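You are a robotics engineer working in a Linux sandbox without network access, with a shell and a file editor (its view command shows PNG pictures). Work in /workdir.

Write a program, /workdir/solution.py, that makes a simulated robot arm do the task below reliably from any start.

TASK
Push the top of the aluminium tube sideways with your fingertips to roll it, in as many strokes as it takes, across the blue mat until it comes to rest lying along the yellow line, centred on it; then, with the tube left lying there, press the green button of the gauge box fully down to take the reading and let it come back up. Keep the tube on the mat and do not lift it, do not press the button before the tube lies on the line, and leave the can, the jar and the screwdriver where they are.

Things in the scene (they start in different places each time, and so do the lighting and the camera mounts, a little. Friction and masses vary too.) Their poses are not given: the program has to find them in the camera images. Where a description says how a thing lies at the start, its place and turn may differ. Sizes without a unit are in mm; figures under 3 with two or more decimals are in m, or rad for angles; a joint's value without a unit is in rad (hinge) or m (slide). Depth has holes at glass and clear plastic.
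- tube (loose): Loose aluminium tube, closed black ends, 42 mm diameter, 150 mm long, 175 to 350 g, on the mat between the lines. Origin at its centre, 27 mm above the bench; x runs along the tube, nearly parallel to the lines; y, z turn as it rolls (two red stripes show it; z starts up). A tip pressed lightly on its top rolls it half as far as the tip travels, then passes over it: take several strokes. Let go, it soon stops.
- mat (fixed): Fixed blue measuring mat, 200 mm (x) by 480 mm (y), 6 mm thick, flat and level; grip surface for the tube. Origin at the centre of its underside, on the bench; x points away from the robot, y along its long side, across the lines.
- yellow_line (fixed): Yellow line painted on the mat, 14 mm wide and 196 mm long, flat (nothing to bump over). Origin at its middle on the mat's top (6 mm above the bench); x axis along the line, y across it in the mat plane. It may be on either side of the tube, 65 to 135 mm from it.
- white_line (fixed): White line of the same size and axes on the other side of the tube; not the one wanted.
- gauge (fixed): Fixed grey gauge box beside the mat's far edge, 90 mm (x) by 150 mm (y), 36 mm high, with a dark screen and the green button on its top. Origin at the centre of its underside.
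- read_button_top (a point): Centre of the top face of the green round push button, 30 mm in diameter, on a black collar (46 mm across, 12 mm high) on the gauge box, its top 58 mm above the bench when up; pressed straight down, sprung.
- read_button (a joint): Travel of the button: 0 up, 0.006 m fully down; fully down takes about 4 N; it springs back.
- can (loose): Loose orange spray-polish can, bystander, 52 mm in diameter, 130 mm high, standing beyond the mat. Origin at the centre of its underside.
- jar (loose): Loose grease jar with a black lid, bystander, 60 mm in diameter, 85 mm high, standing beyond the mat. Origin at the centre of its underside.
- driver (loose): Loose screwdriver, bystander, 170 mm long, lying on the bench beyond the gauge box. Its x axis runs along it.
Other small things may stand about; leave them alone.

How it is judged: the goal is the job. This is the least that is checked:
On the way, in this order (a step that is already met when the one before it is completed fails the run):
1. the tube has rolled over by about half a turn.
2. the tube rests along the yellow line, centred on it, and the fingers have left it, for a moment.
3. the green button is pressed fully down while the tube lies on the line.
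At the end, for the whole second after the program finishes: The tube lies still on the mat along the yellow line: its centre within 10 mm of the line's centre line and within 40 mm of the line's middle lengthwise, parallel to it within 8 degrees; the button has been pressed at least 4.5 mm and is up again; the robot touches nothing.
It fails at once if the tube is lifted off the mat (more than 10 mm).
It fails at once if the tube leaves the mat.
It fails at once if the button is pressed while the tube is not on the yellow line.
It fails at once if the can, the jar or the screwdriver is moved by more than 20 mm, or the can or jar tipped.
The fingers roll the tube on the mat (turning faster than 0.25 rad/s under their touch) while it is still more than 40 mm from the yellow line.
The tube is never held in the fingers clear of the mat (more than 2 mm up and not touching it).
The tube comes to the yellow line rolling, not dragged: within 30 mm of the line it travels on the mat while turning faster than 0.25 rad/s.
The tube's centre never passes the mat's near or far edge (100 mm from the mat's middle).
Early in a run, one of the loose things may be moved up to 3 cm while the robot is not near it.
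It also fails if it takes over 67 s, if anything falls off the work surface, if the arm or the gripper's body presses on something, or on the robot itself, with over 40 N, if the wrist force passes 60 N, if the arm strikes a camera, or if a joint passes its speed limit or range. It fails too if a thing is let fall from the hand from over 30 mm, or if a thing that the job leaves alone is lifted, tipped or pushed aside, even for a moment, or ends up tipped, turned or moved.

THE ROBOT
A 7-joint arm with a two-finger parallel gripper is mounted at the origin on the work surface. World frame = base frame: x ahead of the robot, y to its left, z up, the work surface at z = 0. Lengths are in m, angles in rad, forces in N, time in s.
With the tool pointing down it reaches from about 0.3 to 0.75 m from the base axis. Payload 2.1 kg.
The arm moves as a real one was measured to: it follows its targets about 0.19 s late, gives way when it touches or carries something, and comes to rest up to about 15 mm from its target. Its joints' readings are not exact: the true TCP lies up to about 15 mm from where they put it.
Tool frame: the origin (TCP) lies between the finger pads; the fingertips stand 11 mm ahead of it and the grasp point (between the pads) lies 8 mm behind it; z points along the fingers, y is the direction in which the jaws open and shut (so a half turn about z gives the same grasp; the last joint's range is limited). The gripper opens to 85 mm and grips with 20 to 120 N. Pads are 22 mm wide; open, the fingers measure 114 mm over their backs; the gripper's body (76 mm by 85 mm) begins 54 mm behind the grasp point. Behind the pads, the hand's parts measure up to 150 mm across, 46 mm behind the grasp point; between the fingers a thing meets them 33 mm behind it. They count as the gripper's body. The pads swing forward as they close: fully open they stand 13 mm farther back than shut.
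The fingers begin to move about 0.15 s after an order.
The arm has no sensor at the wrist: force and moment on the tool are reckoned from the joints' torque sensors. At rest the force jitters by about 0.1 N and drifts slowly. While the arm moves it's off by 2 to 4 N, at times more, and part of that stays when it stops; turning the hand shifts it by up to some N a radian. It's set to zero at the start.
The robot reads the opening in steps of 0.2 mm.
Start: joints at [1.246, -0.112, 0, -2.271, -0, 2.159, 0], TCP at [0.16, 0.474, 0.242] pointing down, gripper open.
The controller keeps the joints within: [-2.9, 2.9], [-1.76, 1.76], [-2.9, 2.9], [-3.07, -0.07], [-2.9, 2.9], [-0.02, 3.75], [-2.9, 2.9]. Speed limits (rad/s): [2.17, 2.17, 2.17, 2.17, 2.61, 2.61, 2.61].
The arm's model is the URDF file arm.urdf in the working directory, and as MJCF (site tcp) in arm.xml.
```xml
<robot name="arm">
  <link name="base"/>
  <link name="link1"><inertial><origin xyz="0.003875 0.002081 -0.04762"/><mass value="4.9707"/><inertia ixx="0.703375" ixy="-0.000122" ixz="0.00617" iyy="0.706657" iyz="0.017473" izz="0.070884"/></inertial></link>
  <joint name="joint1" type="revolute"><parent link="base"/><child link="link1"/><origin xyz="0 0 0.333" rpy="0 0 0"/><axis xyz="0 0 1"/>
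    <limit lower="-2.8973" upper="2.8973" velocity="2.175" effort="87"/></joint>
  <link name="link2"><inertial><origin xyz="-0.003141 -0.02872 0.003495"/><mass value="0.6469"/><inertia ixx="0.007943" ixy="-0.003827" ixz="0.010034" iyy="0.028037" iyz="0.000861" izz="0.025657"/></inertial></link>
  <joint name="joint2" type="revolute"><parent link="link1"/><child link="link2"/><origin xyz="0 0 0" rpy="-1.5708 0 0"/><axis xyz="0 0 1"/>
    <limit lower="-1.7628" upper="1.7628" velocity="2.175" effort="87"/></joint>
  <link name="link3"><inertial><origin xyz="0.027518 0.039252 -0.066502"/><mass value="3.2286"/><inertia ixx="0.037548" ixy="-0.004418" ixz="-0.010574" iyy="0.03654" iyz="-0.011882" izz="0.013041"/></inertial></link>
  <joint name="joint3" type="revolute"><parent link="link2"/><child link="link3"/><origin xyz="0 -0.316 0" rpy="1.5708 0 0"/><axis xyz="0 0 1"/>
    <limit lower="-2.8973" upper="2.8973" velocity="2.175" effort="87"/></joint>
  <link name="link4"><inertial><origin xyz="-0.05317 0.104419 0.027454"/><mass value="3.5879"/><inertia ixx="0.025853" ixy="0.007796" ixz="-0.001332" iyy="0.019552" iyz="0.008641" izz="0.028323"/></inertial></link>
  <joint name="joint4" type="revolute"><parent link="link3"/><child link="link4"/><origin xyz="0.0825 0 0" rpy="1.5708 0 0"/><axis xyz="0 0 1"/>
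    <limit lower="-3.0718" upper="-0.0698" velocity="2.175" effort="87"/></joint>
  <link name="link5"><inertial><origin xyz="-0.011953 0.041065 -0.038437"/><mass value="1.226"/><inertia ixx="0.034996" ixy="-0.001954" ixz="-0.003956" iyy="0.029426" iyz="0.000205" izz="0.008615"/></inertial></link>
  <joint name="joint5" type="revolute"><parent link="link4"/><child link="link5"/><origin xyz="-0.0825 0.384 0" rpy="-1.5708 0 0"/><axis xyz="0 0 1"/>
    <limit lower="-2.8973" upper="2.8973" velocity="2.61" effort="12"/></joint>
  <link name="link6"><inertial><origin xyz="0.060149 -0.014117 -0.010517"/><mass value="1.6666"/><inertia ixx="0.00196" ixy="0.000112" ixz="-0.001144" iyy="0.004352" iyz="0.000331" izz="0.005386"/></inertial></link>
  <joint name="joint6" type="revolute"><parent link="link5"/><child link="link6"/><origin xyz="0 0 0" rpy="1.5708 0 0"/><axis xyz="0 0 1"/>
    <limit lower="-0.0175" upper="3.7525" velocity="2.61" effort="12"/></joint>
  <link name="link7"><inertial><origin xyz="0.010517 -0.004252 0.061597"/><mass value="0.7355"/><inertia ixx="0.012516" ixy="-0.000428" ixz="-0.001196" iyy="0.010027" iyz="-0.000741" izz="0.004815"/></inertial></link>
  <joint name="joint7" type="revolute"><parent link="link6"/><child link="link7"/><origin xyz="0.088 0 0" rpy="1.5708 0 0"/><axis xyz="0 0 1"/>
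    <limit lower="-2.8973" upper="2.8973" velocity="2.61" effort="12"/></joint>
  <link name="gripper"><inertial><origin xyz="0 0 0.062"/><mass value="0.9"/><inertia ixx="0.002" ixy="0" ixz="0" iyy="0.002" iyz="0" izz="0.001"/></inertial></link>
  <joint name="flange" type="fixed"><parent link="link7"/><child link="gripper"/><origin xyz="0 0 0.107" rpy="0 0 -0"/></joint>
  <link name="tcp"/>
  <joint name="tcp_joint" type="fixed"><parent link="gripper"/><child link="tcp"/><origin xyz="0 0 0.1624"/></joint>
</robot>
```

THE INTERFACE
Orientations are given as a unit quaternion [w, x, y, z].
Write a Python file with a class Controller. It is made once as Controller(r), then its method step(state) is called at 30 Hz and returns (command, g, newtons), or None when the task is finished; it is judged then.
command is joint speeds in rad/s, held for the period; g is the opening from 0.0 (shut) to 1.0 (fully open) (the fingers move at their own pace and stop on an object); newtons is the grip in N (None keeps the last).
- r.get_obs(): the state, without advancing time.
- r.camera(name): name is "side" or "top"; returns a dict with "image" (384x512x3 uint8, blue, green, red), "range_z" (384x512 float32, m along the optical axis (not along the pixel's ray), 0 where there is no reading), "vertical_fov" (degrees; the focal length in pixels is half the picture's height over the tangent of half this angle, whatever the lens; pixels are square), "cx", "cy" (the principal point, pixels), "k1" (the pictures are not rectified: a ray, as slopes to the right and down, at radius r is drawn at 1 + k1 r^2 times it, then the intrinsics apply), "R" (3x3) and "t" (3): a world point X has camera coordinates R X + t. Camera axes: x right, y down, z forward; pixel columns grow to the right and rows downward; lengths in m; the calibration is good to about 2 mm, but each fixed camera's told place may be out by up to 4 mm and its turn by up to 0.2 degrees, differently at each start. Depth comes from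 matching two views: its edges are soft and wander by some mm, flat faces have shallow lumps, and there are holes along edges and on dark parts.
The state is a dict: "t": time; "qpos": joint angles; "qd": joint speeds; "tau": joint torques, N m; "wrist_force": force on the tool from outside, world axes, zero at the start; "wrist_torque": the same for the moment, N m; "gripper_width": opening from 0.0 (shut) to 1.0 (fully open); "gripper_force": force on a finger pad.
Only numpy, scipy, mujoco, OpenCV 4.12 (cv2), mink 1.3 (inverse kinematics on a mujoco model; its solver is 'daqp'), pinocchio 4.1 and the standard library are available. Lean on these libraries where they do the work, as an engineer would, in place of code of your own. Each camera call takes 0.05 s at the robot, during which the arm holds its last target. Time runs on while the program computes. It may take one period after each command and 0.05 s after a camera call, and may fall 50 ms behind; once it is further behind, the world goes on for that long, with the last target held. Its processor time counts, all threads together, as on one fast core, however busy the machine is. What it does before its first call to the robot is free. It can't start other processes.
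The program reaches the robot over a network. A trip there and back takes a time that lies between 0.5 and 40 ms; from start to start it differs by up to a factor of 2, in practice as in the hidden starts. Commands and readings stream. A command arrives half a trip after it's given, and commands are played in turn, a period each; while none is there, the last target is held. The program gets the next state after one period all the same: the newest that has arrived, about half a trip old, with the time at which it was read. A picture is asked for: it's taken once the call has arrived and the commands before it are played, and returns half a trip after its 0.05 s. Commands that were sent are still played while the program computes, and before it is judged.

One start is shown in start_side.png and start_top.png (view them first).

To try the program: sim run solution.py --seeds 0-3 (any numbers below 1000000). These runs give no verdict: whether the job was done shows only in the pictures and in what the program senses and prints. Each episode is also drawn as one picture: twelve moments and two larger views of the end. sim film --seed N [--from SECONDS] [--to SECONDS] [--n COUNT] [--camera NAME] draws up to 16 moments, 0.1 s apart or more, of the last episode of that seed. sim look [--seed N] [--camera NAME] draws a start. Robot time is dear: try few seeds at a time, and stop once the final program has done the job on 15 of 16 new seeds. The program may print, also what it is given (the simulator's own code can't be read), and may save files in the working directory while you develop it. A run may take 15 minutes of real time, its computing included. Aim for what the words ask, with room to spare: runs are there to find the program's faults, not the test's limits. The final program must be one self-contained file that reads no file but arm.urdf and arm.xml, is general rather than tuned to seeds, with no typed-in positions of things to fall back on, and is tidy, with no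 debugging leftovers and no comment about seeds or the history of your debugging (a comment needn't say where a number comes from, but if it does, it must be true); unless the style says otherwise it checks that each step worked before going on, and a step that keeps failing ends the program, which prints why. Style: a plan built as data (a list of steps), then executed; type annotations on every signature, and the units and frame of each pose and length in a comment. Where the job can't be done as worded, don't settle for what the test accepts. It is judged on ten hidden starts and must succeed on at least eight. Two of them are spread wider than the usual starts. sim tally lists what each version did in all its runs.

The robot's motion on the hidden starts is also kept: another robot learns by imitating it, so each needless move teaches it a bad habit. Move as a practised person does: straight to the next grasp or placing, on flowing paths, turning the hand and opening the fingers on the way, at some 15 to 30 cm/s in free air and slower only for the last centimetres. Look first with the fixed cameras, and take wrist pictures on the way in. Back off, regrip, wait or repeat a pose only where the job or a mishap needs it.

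View /workdir/start_side.png

View /workdir/start_top.png

```bash
cd /workdir; ls -la; cat arm.xml; sim --help; nproc
```

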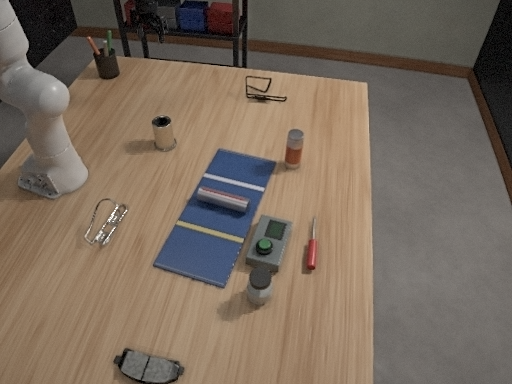

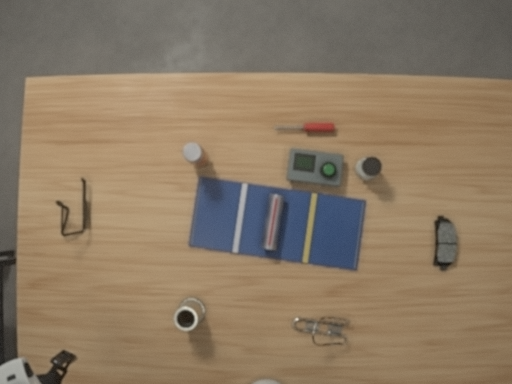

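```text
total 508
drwxr-xr-x  3 agent agent   4096 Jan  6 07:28 .
drwxr-xr-x 23 root  root    4096 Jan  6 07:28 ..
-rw-r--r--  1 agent agent   3563 Jan  1  1970 arm.urdf
-rw-r--r--  1 agent agent   2533 Jan  1  1970 arm.xml
drwxr-xr-x  2 agent agent   4096 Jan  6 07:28 pics
-rw-r--r--  1 agent agent 271065 Jan  1  1970 start_side.png
-rw-r--r--  1 agent agent 222156 Jan  1  1970 start_top.png
<mujoco model="arm">
  <compiler angle="radian" eulerseq="XYZ"/>
  <worldbody>
    <body name="link1" pos="0 0 0.333" euler="0 0 0">
      <joint name="joint1" axis="0 0 1" range="-2.8973 2.8973" armature="0.186"/>
      <inertial pos="0.003875 0.002081 -0.04762" mass="4.9707" fullinertia="0.703375 0.706657 0.070884 -0.000122 0.00617 0.017473"/>
      <body name="link2" pos="0 0 0" euler="-1.5708 0 0">
        <joint name="joint2" axis="0 0 1" range="-1.7628 1.7628" armature="0.12"/>
        <inertial pos="-0.003141 -0.02872 0.003495" mass="0.6469" fullinertia="0.007943 0.028037 0.025657 -0.003827 0.010034 0.000861"/>
        <body name="link3" pos="0 -0.316 0" euler="1.5708 0 0">
          <joint name="joint3" axis="0 0 1" range="-2.8973 2.8973" armature="0.113"/>
          <inertial pos="0.027518 0.039252 -0.066502" mass="3.2286" fullinertia="0.037548 0.03654 0.013041 -0.004418 -0.010574 -0.011882"/>
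          <body name="link4" pos="0.0825 0 0" euler="1.5708 0 0">
            <joint name="joint4" axis="0 0 1" range="-3.0718 -0.0698" armature="0.0824"/>
            <inertial pos="-0.05317 0.104419 0.027454" mass="3.5879" fullinertia="0.025853 0.019552 0.028323 0.007796 -0.001332 0.008641"/>
            <body name="link5" pos="-0.0825 0.384 0" euler="-1.5708 0 0">
              <joint name="joint5" axis="0 0 1" range="-2.8973 2.8973" armature="0.0737"/>
              <inertial pos="-0.011953 0.041065 -0.038437" mass="1.226" fullinertia="0.034996 0.029426 0.008615 -0.001954 -0.003956 0.000205"/>
              <body name="link6" pos="0 0 0" euler="1.5708 0 0">
                <joint name="joint6" axis="0 0 1" range="-0.0175 3.7525" armature="0.0347"/>
                <inertial pos="0.060149 -0.014117 -0.010517" mass="1.6666" fullinertia="0.00196 0.004352 0.005386 0.000112 -0.001144 0.000331"/>
                <body name="link7" pos="0.088 0 0" euler="1.5708 0 0">
                  <joint name="joint7" axis="0 0 1" range="-2.8973 2.8973" armature="0.0344"/>
                  <inertial pos="0.010517 -0.004252 0.061597" mass="0.7355" fullinertia="0.012516 0.010027 0.004815 -0.000428 -0.001196 -0.000741"/>
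                  <body name="gripper" pos="0 0 0.107" euler="0 0 -0">
                    <inertial pos="0 0 0.062" mass="0.9" diaginertia="0.002 0.002 0.001"/>
                    <site name="tcp" pos="0 0 0.1624"/>
                  </body>
                </body>
              </body>
            </body>
          </body>
        </body>
      </body>
    </body>
  </worldbody>
</mujoco>usage: sim [-h] {run,look,film,tally} ...

positional arguments:
  {run,look,film,tally}

options:
  -h, --help            show this help message and exit
4
```

```bash
cd /workdir; sim run --help; sim look --help; sim film --help; mkdir -p dev; cat > dev/grab.py <<'E'
import numpy as np, pickle, time, os
class Controller:
    def __init__(s, r):
        s.r=r
    def step(s, st):
        d={'st':st,'cams':[{n:s.r.camera(n) for n in('top','side')} for _ in range(2)]}
        k=len([f for f in os.listdir('.') if f.startswith('grab_')])
        pickle.dump(d,open(f'grab_{k}.pkl','wb'))
        print(st, os.getcwd())
        for n in ('top','side'): print({k:v for k,v in d['cams'][0][n].items() if k not in('image','range_z')})
        return None
E
sim run dev/grab.py --seeds 0-0; ls . pics dev
```

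```text
usage: sim run [-h] [--seeds SEEDS] [--film] program

positional arguments:
  program

options:
  -h, --help     show this help message and exit
  --seeds SEEDS
  --film
usage: sim look [-h] [--seed SEED] [--camera CAMERA]

options:
  -h, --help       show this help message and exit
  --seed SEED
  --camera CAMERA
usage: sim film [-h] [--seed SEED] [--from START] [--to STOP] [--n N]
                [--camera CAMERA]

options:
  -h, --help       show this help message and exit
  --seed SEED
  --from START
  --to STOP
  --n N
  --camera CAMERA
seed 0: ran (1.51 s)
  peaks (forces smoothed over 0.04 s; joint_speed as a share of its limit): {'wrist_N': 0.04, 'joint_speed': 0.0}
  printed:
    {'t': 0.0, 'qpos': array([ 1.24599696e+00, -1.10912684e-01,  2.36560137e-06, -2.27090059e+00,
           -5.71641397e-08,  2.15912013e+00,  2.51013527e-06]), 'qd': array([-0.00142548, -0.00107173, -0.00117536, -0.00169817,  0.00017208,
            0.00172179,  0.00036797]), 'tau': array([-3.84793787e-03, -2.63623127e+01, -1.08555485e-01,  2.24542215e+01,
            5.79064668e-01,  2.44905683e+00,  4.29265236e-02]), 'wrist_force': array([0., 0., 0.]), 'wrist_torque': array([-0.00214796, -0.00138938, -0.00323088]), 'gripper_force': 0.0, 'gripper_width': 0.9989929742388759} /workdir
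    {'vertical_fov': 48.233524582375935, 'cx': 257.6337984413526, 'cy': 189.05294301938062, 'k1': -0.13573487147956512, 'R': array([[-0.00593316, -0.99997977,  0.00229228],
           [-0.99760921,  0.00576123, -0.0688671 ],
           [ 0.0688525 , -0.0026954 , -0.99762321]]), 't': array([0.00443109, 0.61594697, 1.16223397])}
    {'vertical_fov': 51.05218697558999, 'cx': 249.17956268283228, 'cy': 189.9650867959373, 'k1': -0.11748512707916978, 'R': array([[ 0.98943835,  0.14477562,  0.00719562],
           [ 0.11120355, -0.72628224, -0.67834201],
           [-0.09298133,  0.67197778, -0.73471106]]), 't': array([-0.60957876, -0.02258675,  1.23878945])}
1 run
.:
arm.urdf
arm.xml
dev
grab_0.pkl
pics
start_side.png
start_top.png

dev:
grab.py

pics:
```

```bash
cd /workdir; sim run dev/grab.py --seeds 1-7 | grep seed; mv grab_*.pkl dev/; cat > dev/v.py <<'E'
import pickle,cv2,numpy as np
ims=[];im2=[]
for k in range(8):
    d=pickle.load(open(f'dev/grab_{k}.pkl','rb'))
    ims.append(d['cams'][0]['top']['image']);im2.append(d['cams'][0]['side']['image'])
cv2.imwrite('pics/a.png',np.vstack([np.hstack(ims[:4]),np.hstack(ims[4:]),np.hstack(im2[:4]),np.hstack(im2[4:])]))
E
python3 dev/v.py
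```

View /workdir/pics/a.png

```text
seed 1: ran (1.51 s)
seed 2: ran (1.51 s)
seed 3: ran (1.51 s)
seed 4: ran (1.51 s)
seed 5: ran (1.51 s)
seed 6: ran (1.51 s)
seed 7: ran (1.51 s)
```

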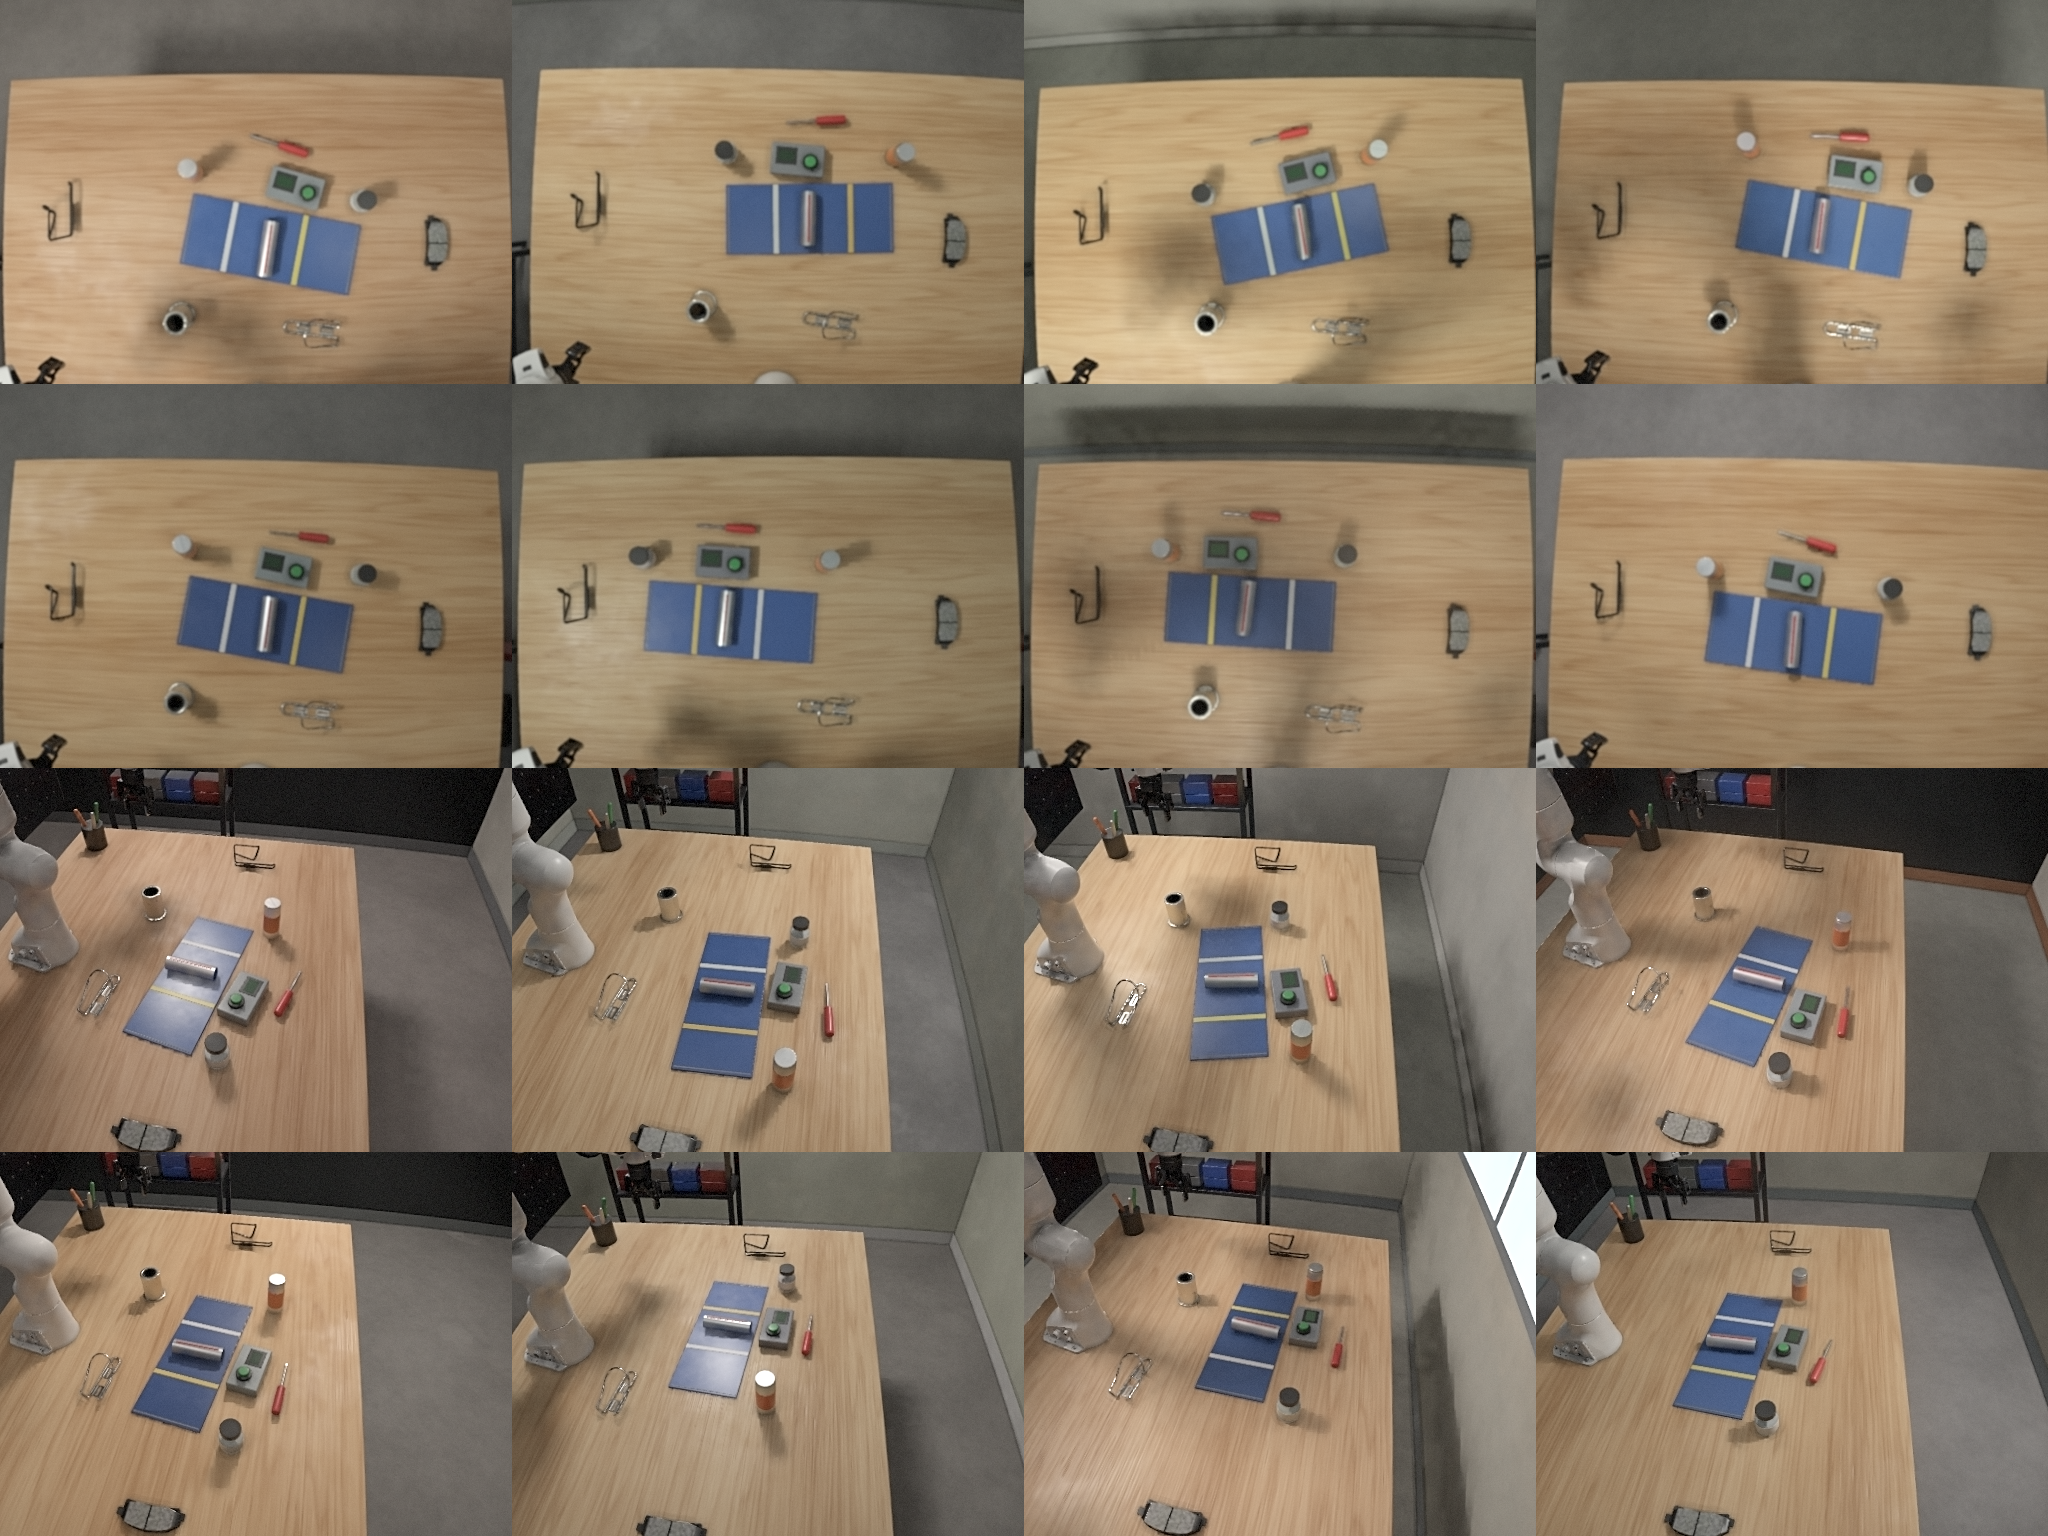

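```bash
cd /workdir; cat > dev/cam.py <<'E'
import numpy as np, cv2
def f(c): return 192/np.tan(np.radians(c['vertical_fov'])/2)
def proj(c,X):
    P=X@c['R'].T+c['t']; s=P[...,:2]/P[...,2:]
    s=s*(1+c['k1']*(s**2).sum(-1,keepdims=True))
    return s*f(c)+[c['cx'],c['cy']]
def cloud(c):
    u,v=np.meshgrid(np.arange(512),np.arange(384))
    d=np.stack([(u-c['cx'])/f(c),(v-c['cy'])/f(c)],-1); s=d.copy()
    for _ in range(8): s=d/(1+c['k1']*(s**2).sum(-1,keepdims=True))
    P=np.concatenate([s,np.ones((384,512,1))],-1)*c['range_z'][...,None]
    return (P-c['t'])@c['R']
E
cat > dev/v.py <<'E'
import pickle,cv2,numpy as np
from cam import *
rows=[]
for k in (0,2,5,6):
    d=pickle.load(open(f'dev/grab_{k}.pkl','rb'));row=[]
    for n in('top','side'):
        c=d['cams'][0][n]; X=cloud(c); print(n,-c['R'].T@c['t'])
        u,v=proj(c,np.array([.52,0,0])).astype(int)
        z=cv2.applyColorMap(np.clip((X[...,2]+.01)/.08*255,0,255).astype(np.uint8),cv2.COLORMAP_JET); z[c['range_z']==0]=0
        for im in (c['image'],z): row.append(cv2.resize(im[v-70:v+60,u-85:u+85],None,fx=3,fy=3,interpolation=cv2.INTER_NEAREST))
    rows.append(np.hstack(row))
cv2.imwrite('pics/a.png',np.vstack(rows))
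E
python3 dev/v.py
```

View /workdir/pics/a.png

```text
top [0.53447795 0.00401508 1.2018799 ]
side [ 0.72083662 -0.76059119  0.89921707]
top [0.51944548 0.01383266 1.22452729]
side [ 0.72034752 -0.74605439  0.91339507]
top [0.52836029 0.0263285  1.21587551]
side [ 0.70447296 -0.74916933  0.91773038]
top [ 5.56411288e-01 -1.68556556e-04  1.21685377e+00]
side [ 0.72180933 -0.76190601  0.91090339]
```

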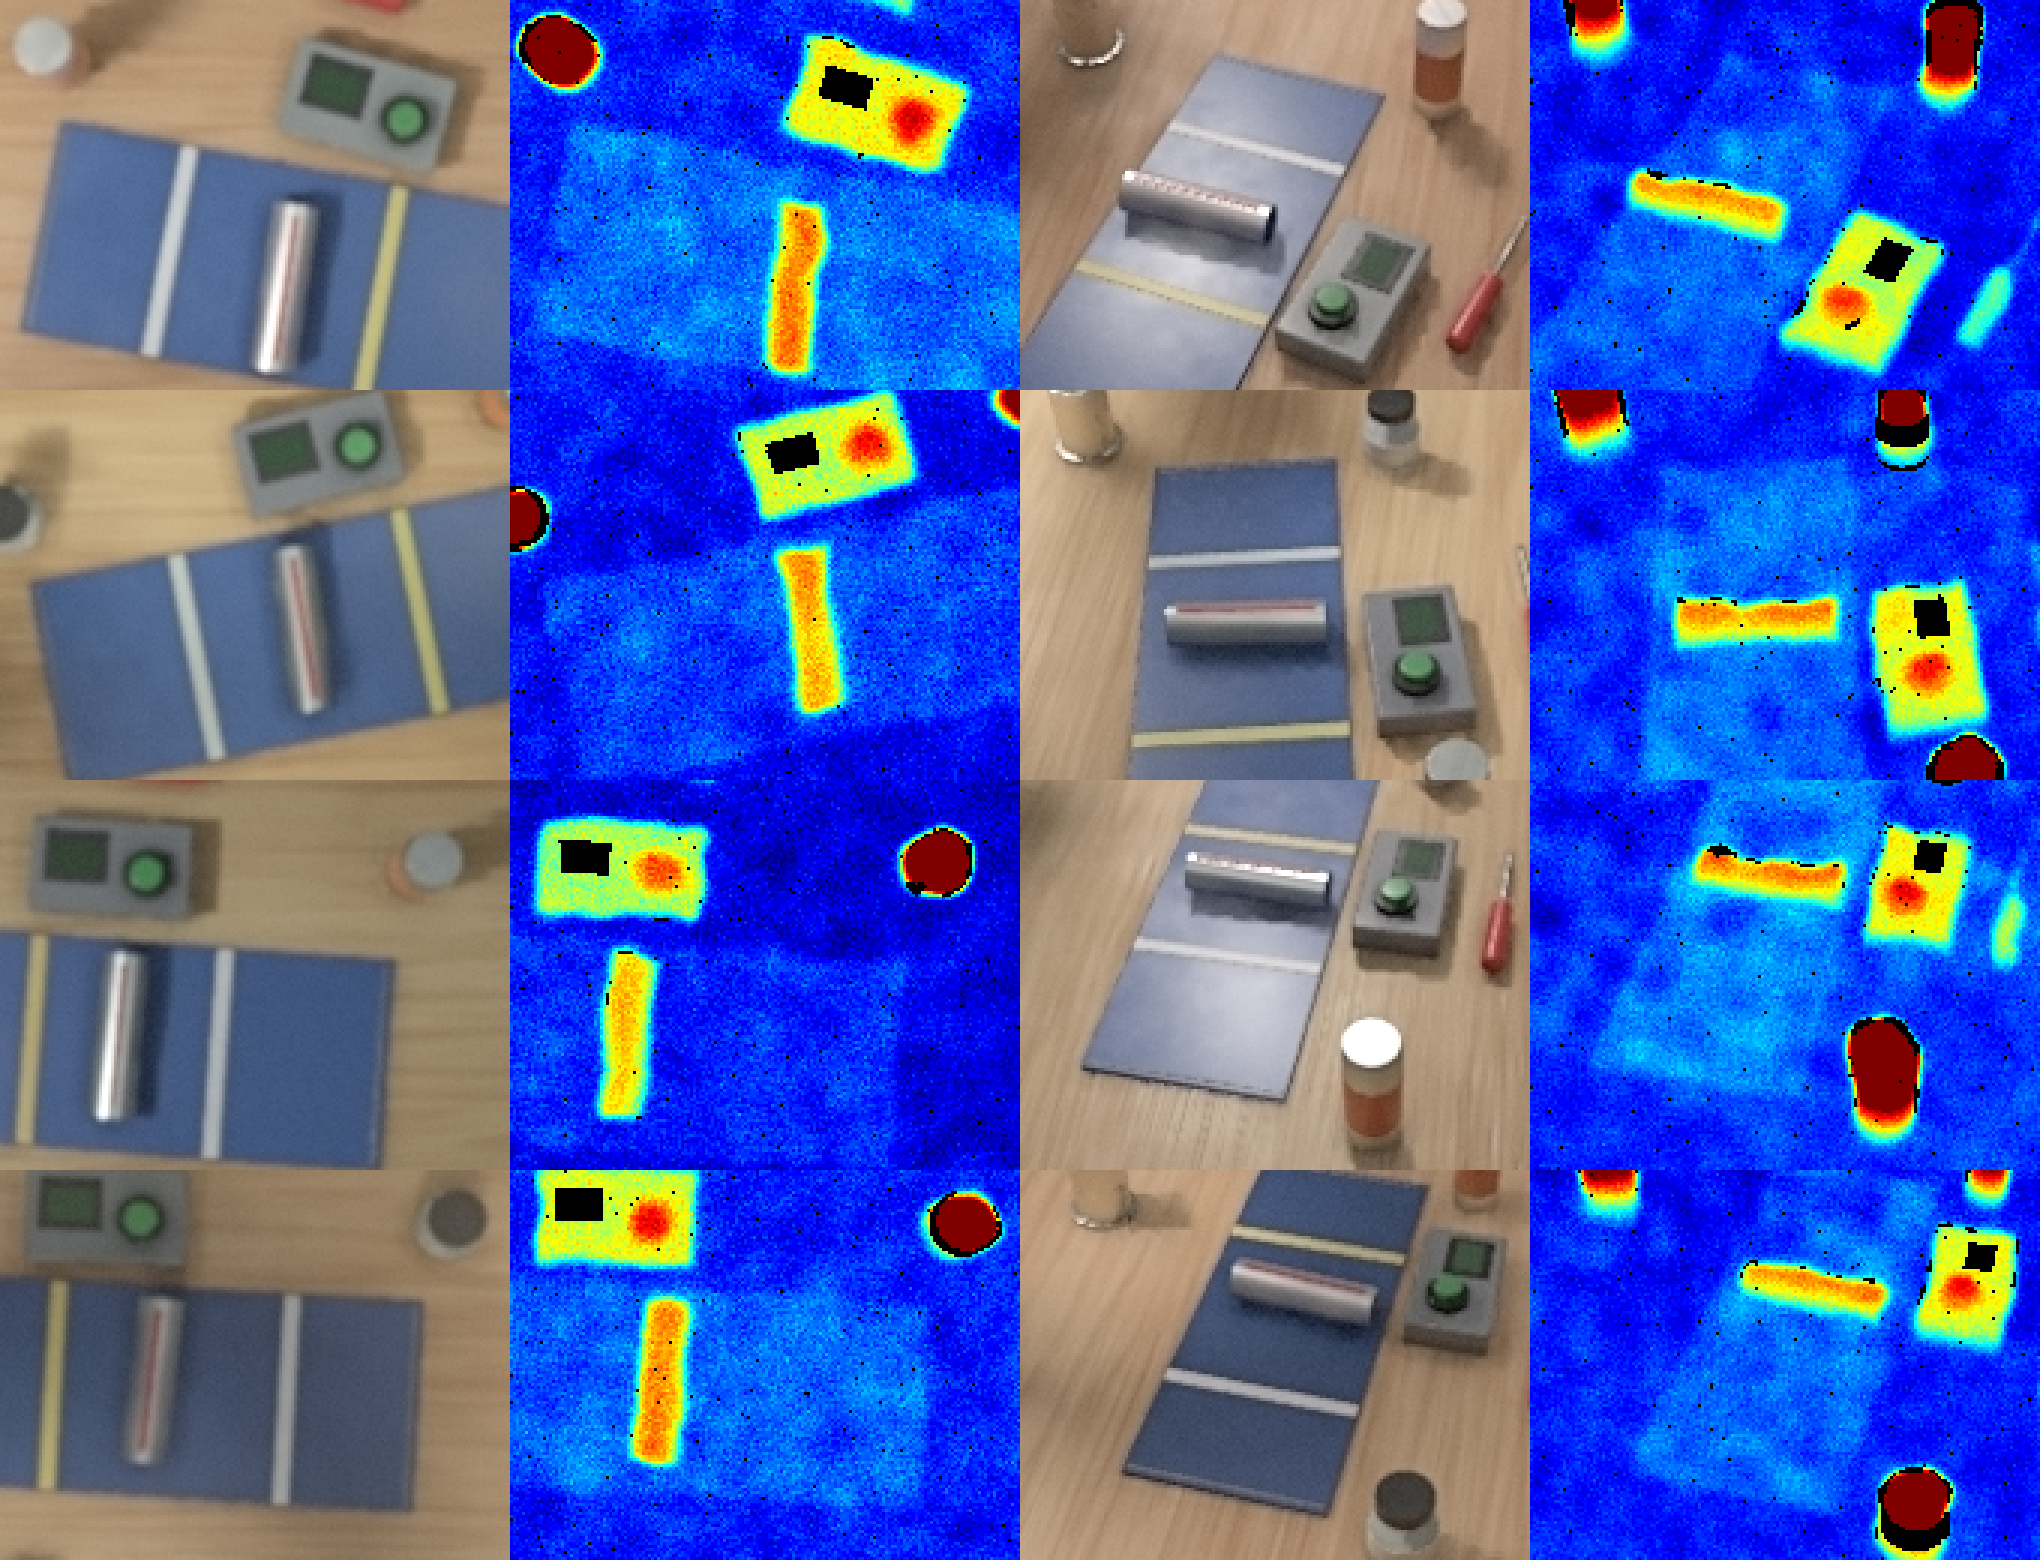

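```bash
cd /workdir; cat > dev/probe.py <<'E'
import numpy as np, pickle, os, mujoco, cv2
from scipy.spatial.transform import Rotation as Rot
def f(c): return 192/np.tan(np.radians(c['vertical_fov'])/2)
def cloud(c):
    u,v=np.meshgrid(np.arange(512),np.arange(384))
    d=np.stack([(u-c['cx'])/f(c),(v-c['cy'])/f(c)],-1); s=d.copy()
    for _ in range(4): s=d/(1+c['k1']*(s**2).sum(-1,keepdims=True))
    P=np.concatenate([s,np.ones((384,512,1))],-1)*c['range_z'][...,None]
    return (P-c['t'])@c['R']
DT=1/30
class Controller:
    def __init__(s, r):
        s.m=mujoco.MjModel.from_xml_path('arm.xml'); s.d=mujoco.MjData(s.m)
        s.r=r; s.g=s.run(); s.log=[]; s.pics=[]
    def fk(s,q):
        s.d.qpos[:]=q; mujoco.mj_kinematics(s.m,s.d); mujoco.mj_comPos(s.m,s.d)
        J=np.zeros((6,7)); mujoco.mj_jacSite(s.m,s.d,J[:3],J[3:],0)
        return s.d.site_xpos[0].copy(), s.d.site_xmat[0].reshape(3,3).copy(),J
    def cmd(s,p,yaw):
        R=(Rot.from_euler('z',yaw)*Rot.from_euler('x',np.pi)).as_matrix(); q=s.q.copy()
        for _ in range(3):
            P,M,J=s.fk(q); e=np.r_[p-P,Rot.from_matrix(R@M.T).as_rotvec()]
            k=[0,1,3,4,5,6]; q[k]+=np.linalg.solve(J[:,k],e)
        v=(q-s.q)/DT; s.q=q; s.p=p; s.yaw=yaw
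        return v
    def move(s,p,yaw,T,stop=None):
        p0,y0=s.p.copy(),s.yaw; n=int(T/DT)
        for i in range(1,n+1):
            a=i/n; a=a**3*(10-15*a+6*a*a) if stop is None else a
            if stop and stop(): return
            yield s.cmd(p0+a*(p-p0),y0+a*(yaw-y0))
    def wait(s,T):
        for i in range(int(T/DT)): yield np.zeros(7)
    def snap(s): s.pics.append((s.st,{n:s.r.camera(n) for n in('side','top')}))
    def run(s):
        s.q=s.st['qpos'].copy(); s.p,M,_=s.fk(s.q); s.yaw=np.arctan2(M[1,0],M[0,0])
        s.snap(); c=s.pics[0][1]['top']; X=cloud(c); im=c['image'].astype(int)
        blue=((im[...,0]>im[...,2]+25)).astype(np.uint8)
        hull=np.zeros_like(blue); cv2.fillConvexPoly(hull,cv2.convexHull(cv2.findNonZero(cv2.erode(blue,np.ones((5,5))))),1)
        P=X[(hull>0)&(X[...,2]>.028)&(X[...,2]<.06)][:,:2]; C=P.mean(0); a=np.linalg.svd(P-C,full_matrices=False)[2][0]; a*=np.sign(a[0])
        n=np.array([a[1],-a[0],0]); yaw=np.arctan2(a[1],a[0])+np.pi/2; C=np.r_[C,0]; Z=np.array([0,0,1.])
        print(C,yaw)
        yield from s.move(C+.2*Z+[0,.15,0],yaw,1.6)
        yield from s.move(C+.1*Z,yaw,1.2); yield from s.wait(.8); s.snap()
        f0=s.st['wrist_force'][2]
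        yield from s.move(C+.03*Z,yaw,3.5,lambda:s.st['wrist_force'][2]-f0>6)
        yield from s.wait(.8); s.snap()
        yield from s.move(s.p+.025*n,yaw,1.0); yield from s.wait(.6); s.snap()
        yield from s.move(s.p+.025*n,yaw,1.0); yield from s.wait(.6); s.snap()
        yield from s.move(s.p+.03*Z,yaw,.6); yield from s.wait(.6); s.snap()
        yield from s.move(s.p-.03*n,yaw,.6); yield from s.wait(.6); s.snap()
    def step(s, st):
        s.st=st
        v=next(s.g,None)
        if v is None:
            k=len([f for f in os.listdir('dev') if f.startswith('probe_')])
            pickle.dump((s.log,s.pics),open(f'dev/probe_{k}.pkl','wb')); return None
        s.log.append(dict(st,p=s.fk(st['qpos'])[0],pd=s.p,qr=s.q))
        return v,0.,40.
E
sim run dev/probe.py --seeds 1-2; python3 -c "import matplotlib; print(matplotlib.__version__)"; ls pics dev
```

```text
seed 1: ran (14.12 s)
  peaks (forces smoothed over 0.04 s; joint_speed as a share of its limit): {'wrist_N': 7.84, 'joint_speed': 0.69}
  printed:
    [ 0.49803322 -0.03875132  0.        ] 1.676415447154712
seed 2: ran (14.09 s)
  peaks (forces smoothed over 0.04 s; joint_speed as a share of its limit): {'wrist_N': 7.13, 'joint_speed': 0.58}
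  printed:
    [ 0.47460533 -0.0246957   0.        ] 1.4610413905441328
seed 1 drawn, picture: /workdir/pics/film_10_1.png
seed 2 drawn, picture: /workdir/pics/film_10_2.png
2 run
dev:
cam.py
grab.py
grab_0.pkl
grab_1.pkl
grab_2.pkl
grab_3.pkl
grab_4.pkl
grab_5.pkl
grab_6.pkl
grab_7.pkl
probe.py
probe_0.pkl
probe_1.pkl
v.py

pics:
a.png
film_10_1.png
film_10_2.png
Traceback (most recent call last):
  File "<string>", line 1, in <module>
    import matplotlib; print(matplotlib.__version__)
    ^^^^^^^^^^^^^^^^^
ModuleNotFoundError: No module named 'matplotlib'
```

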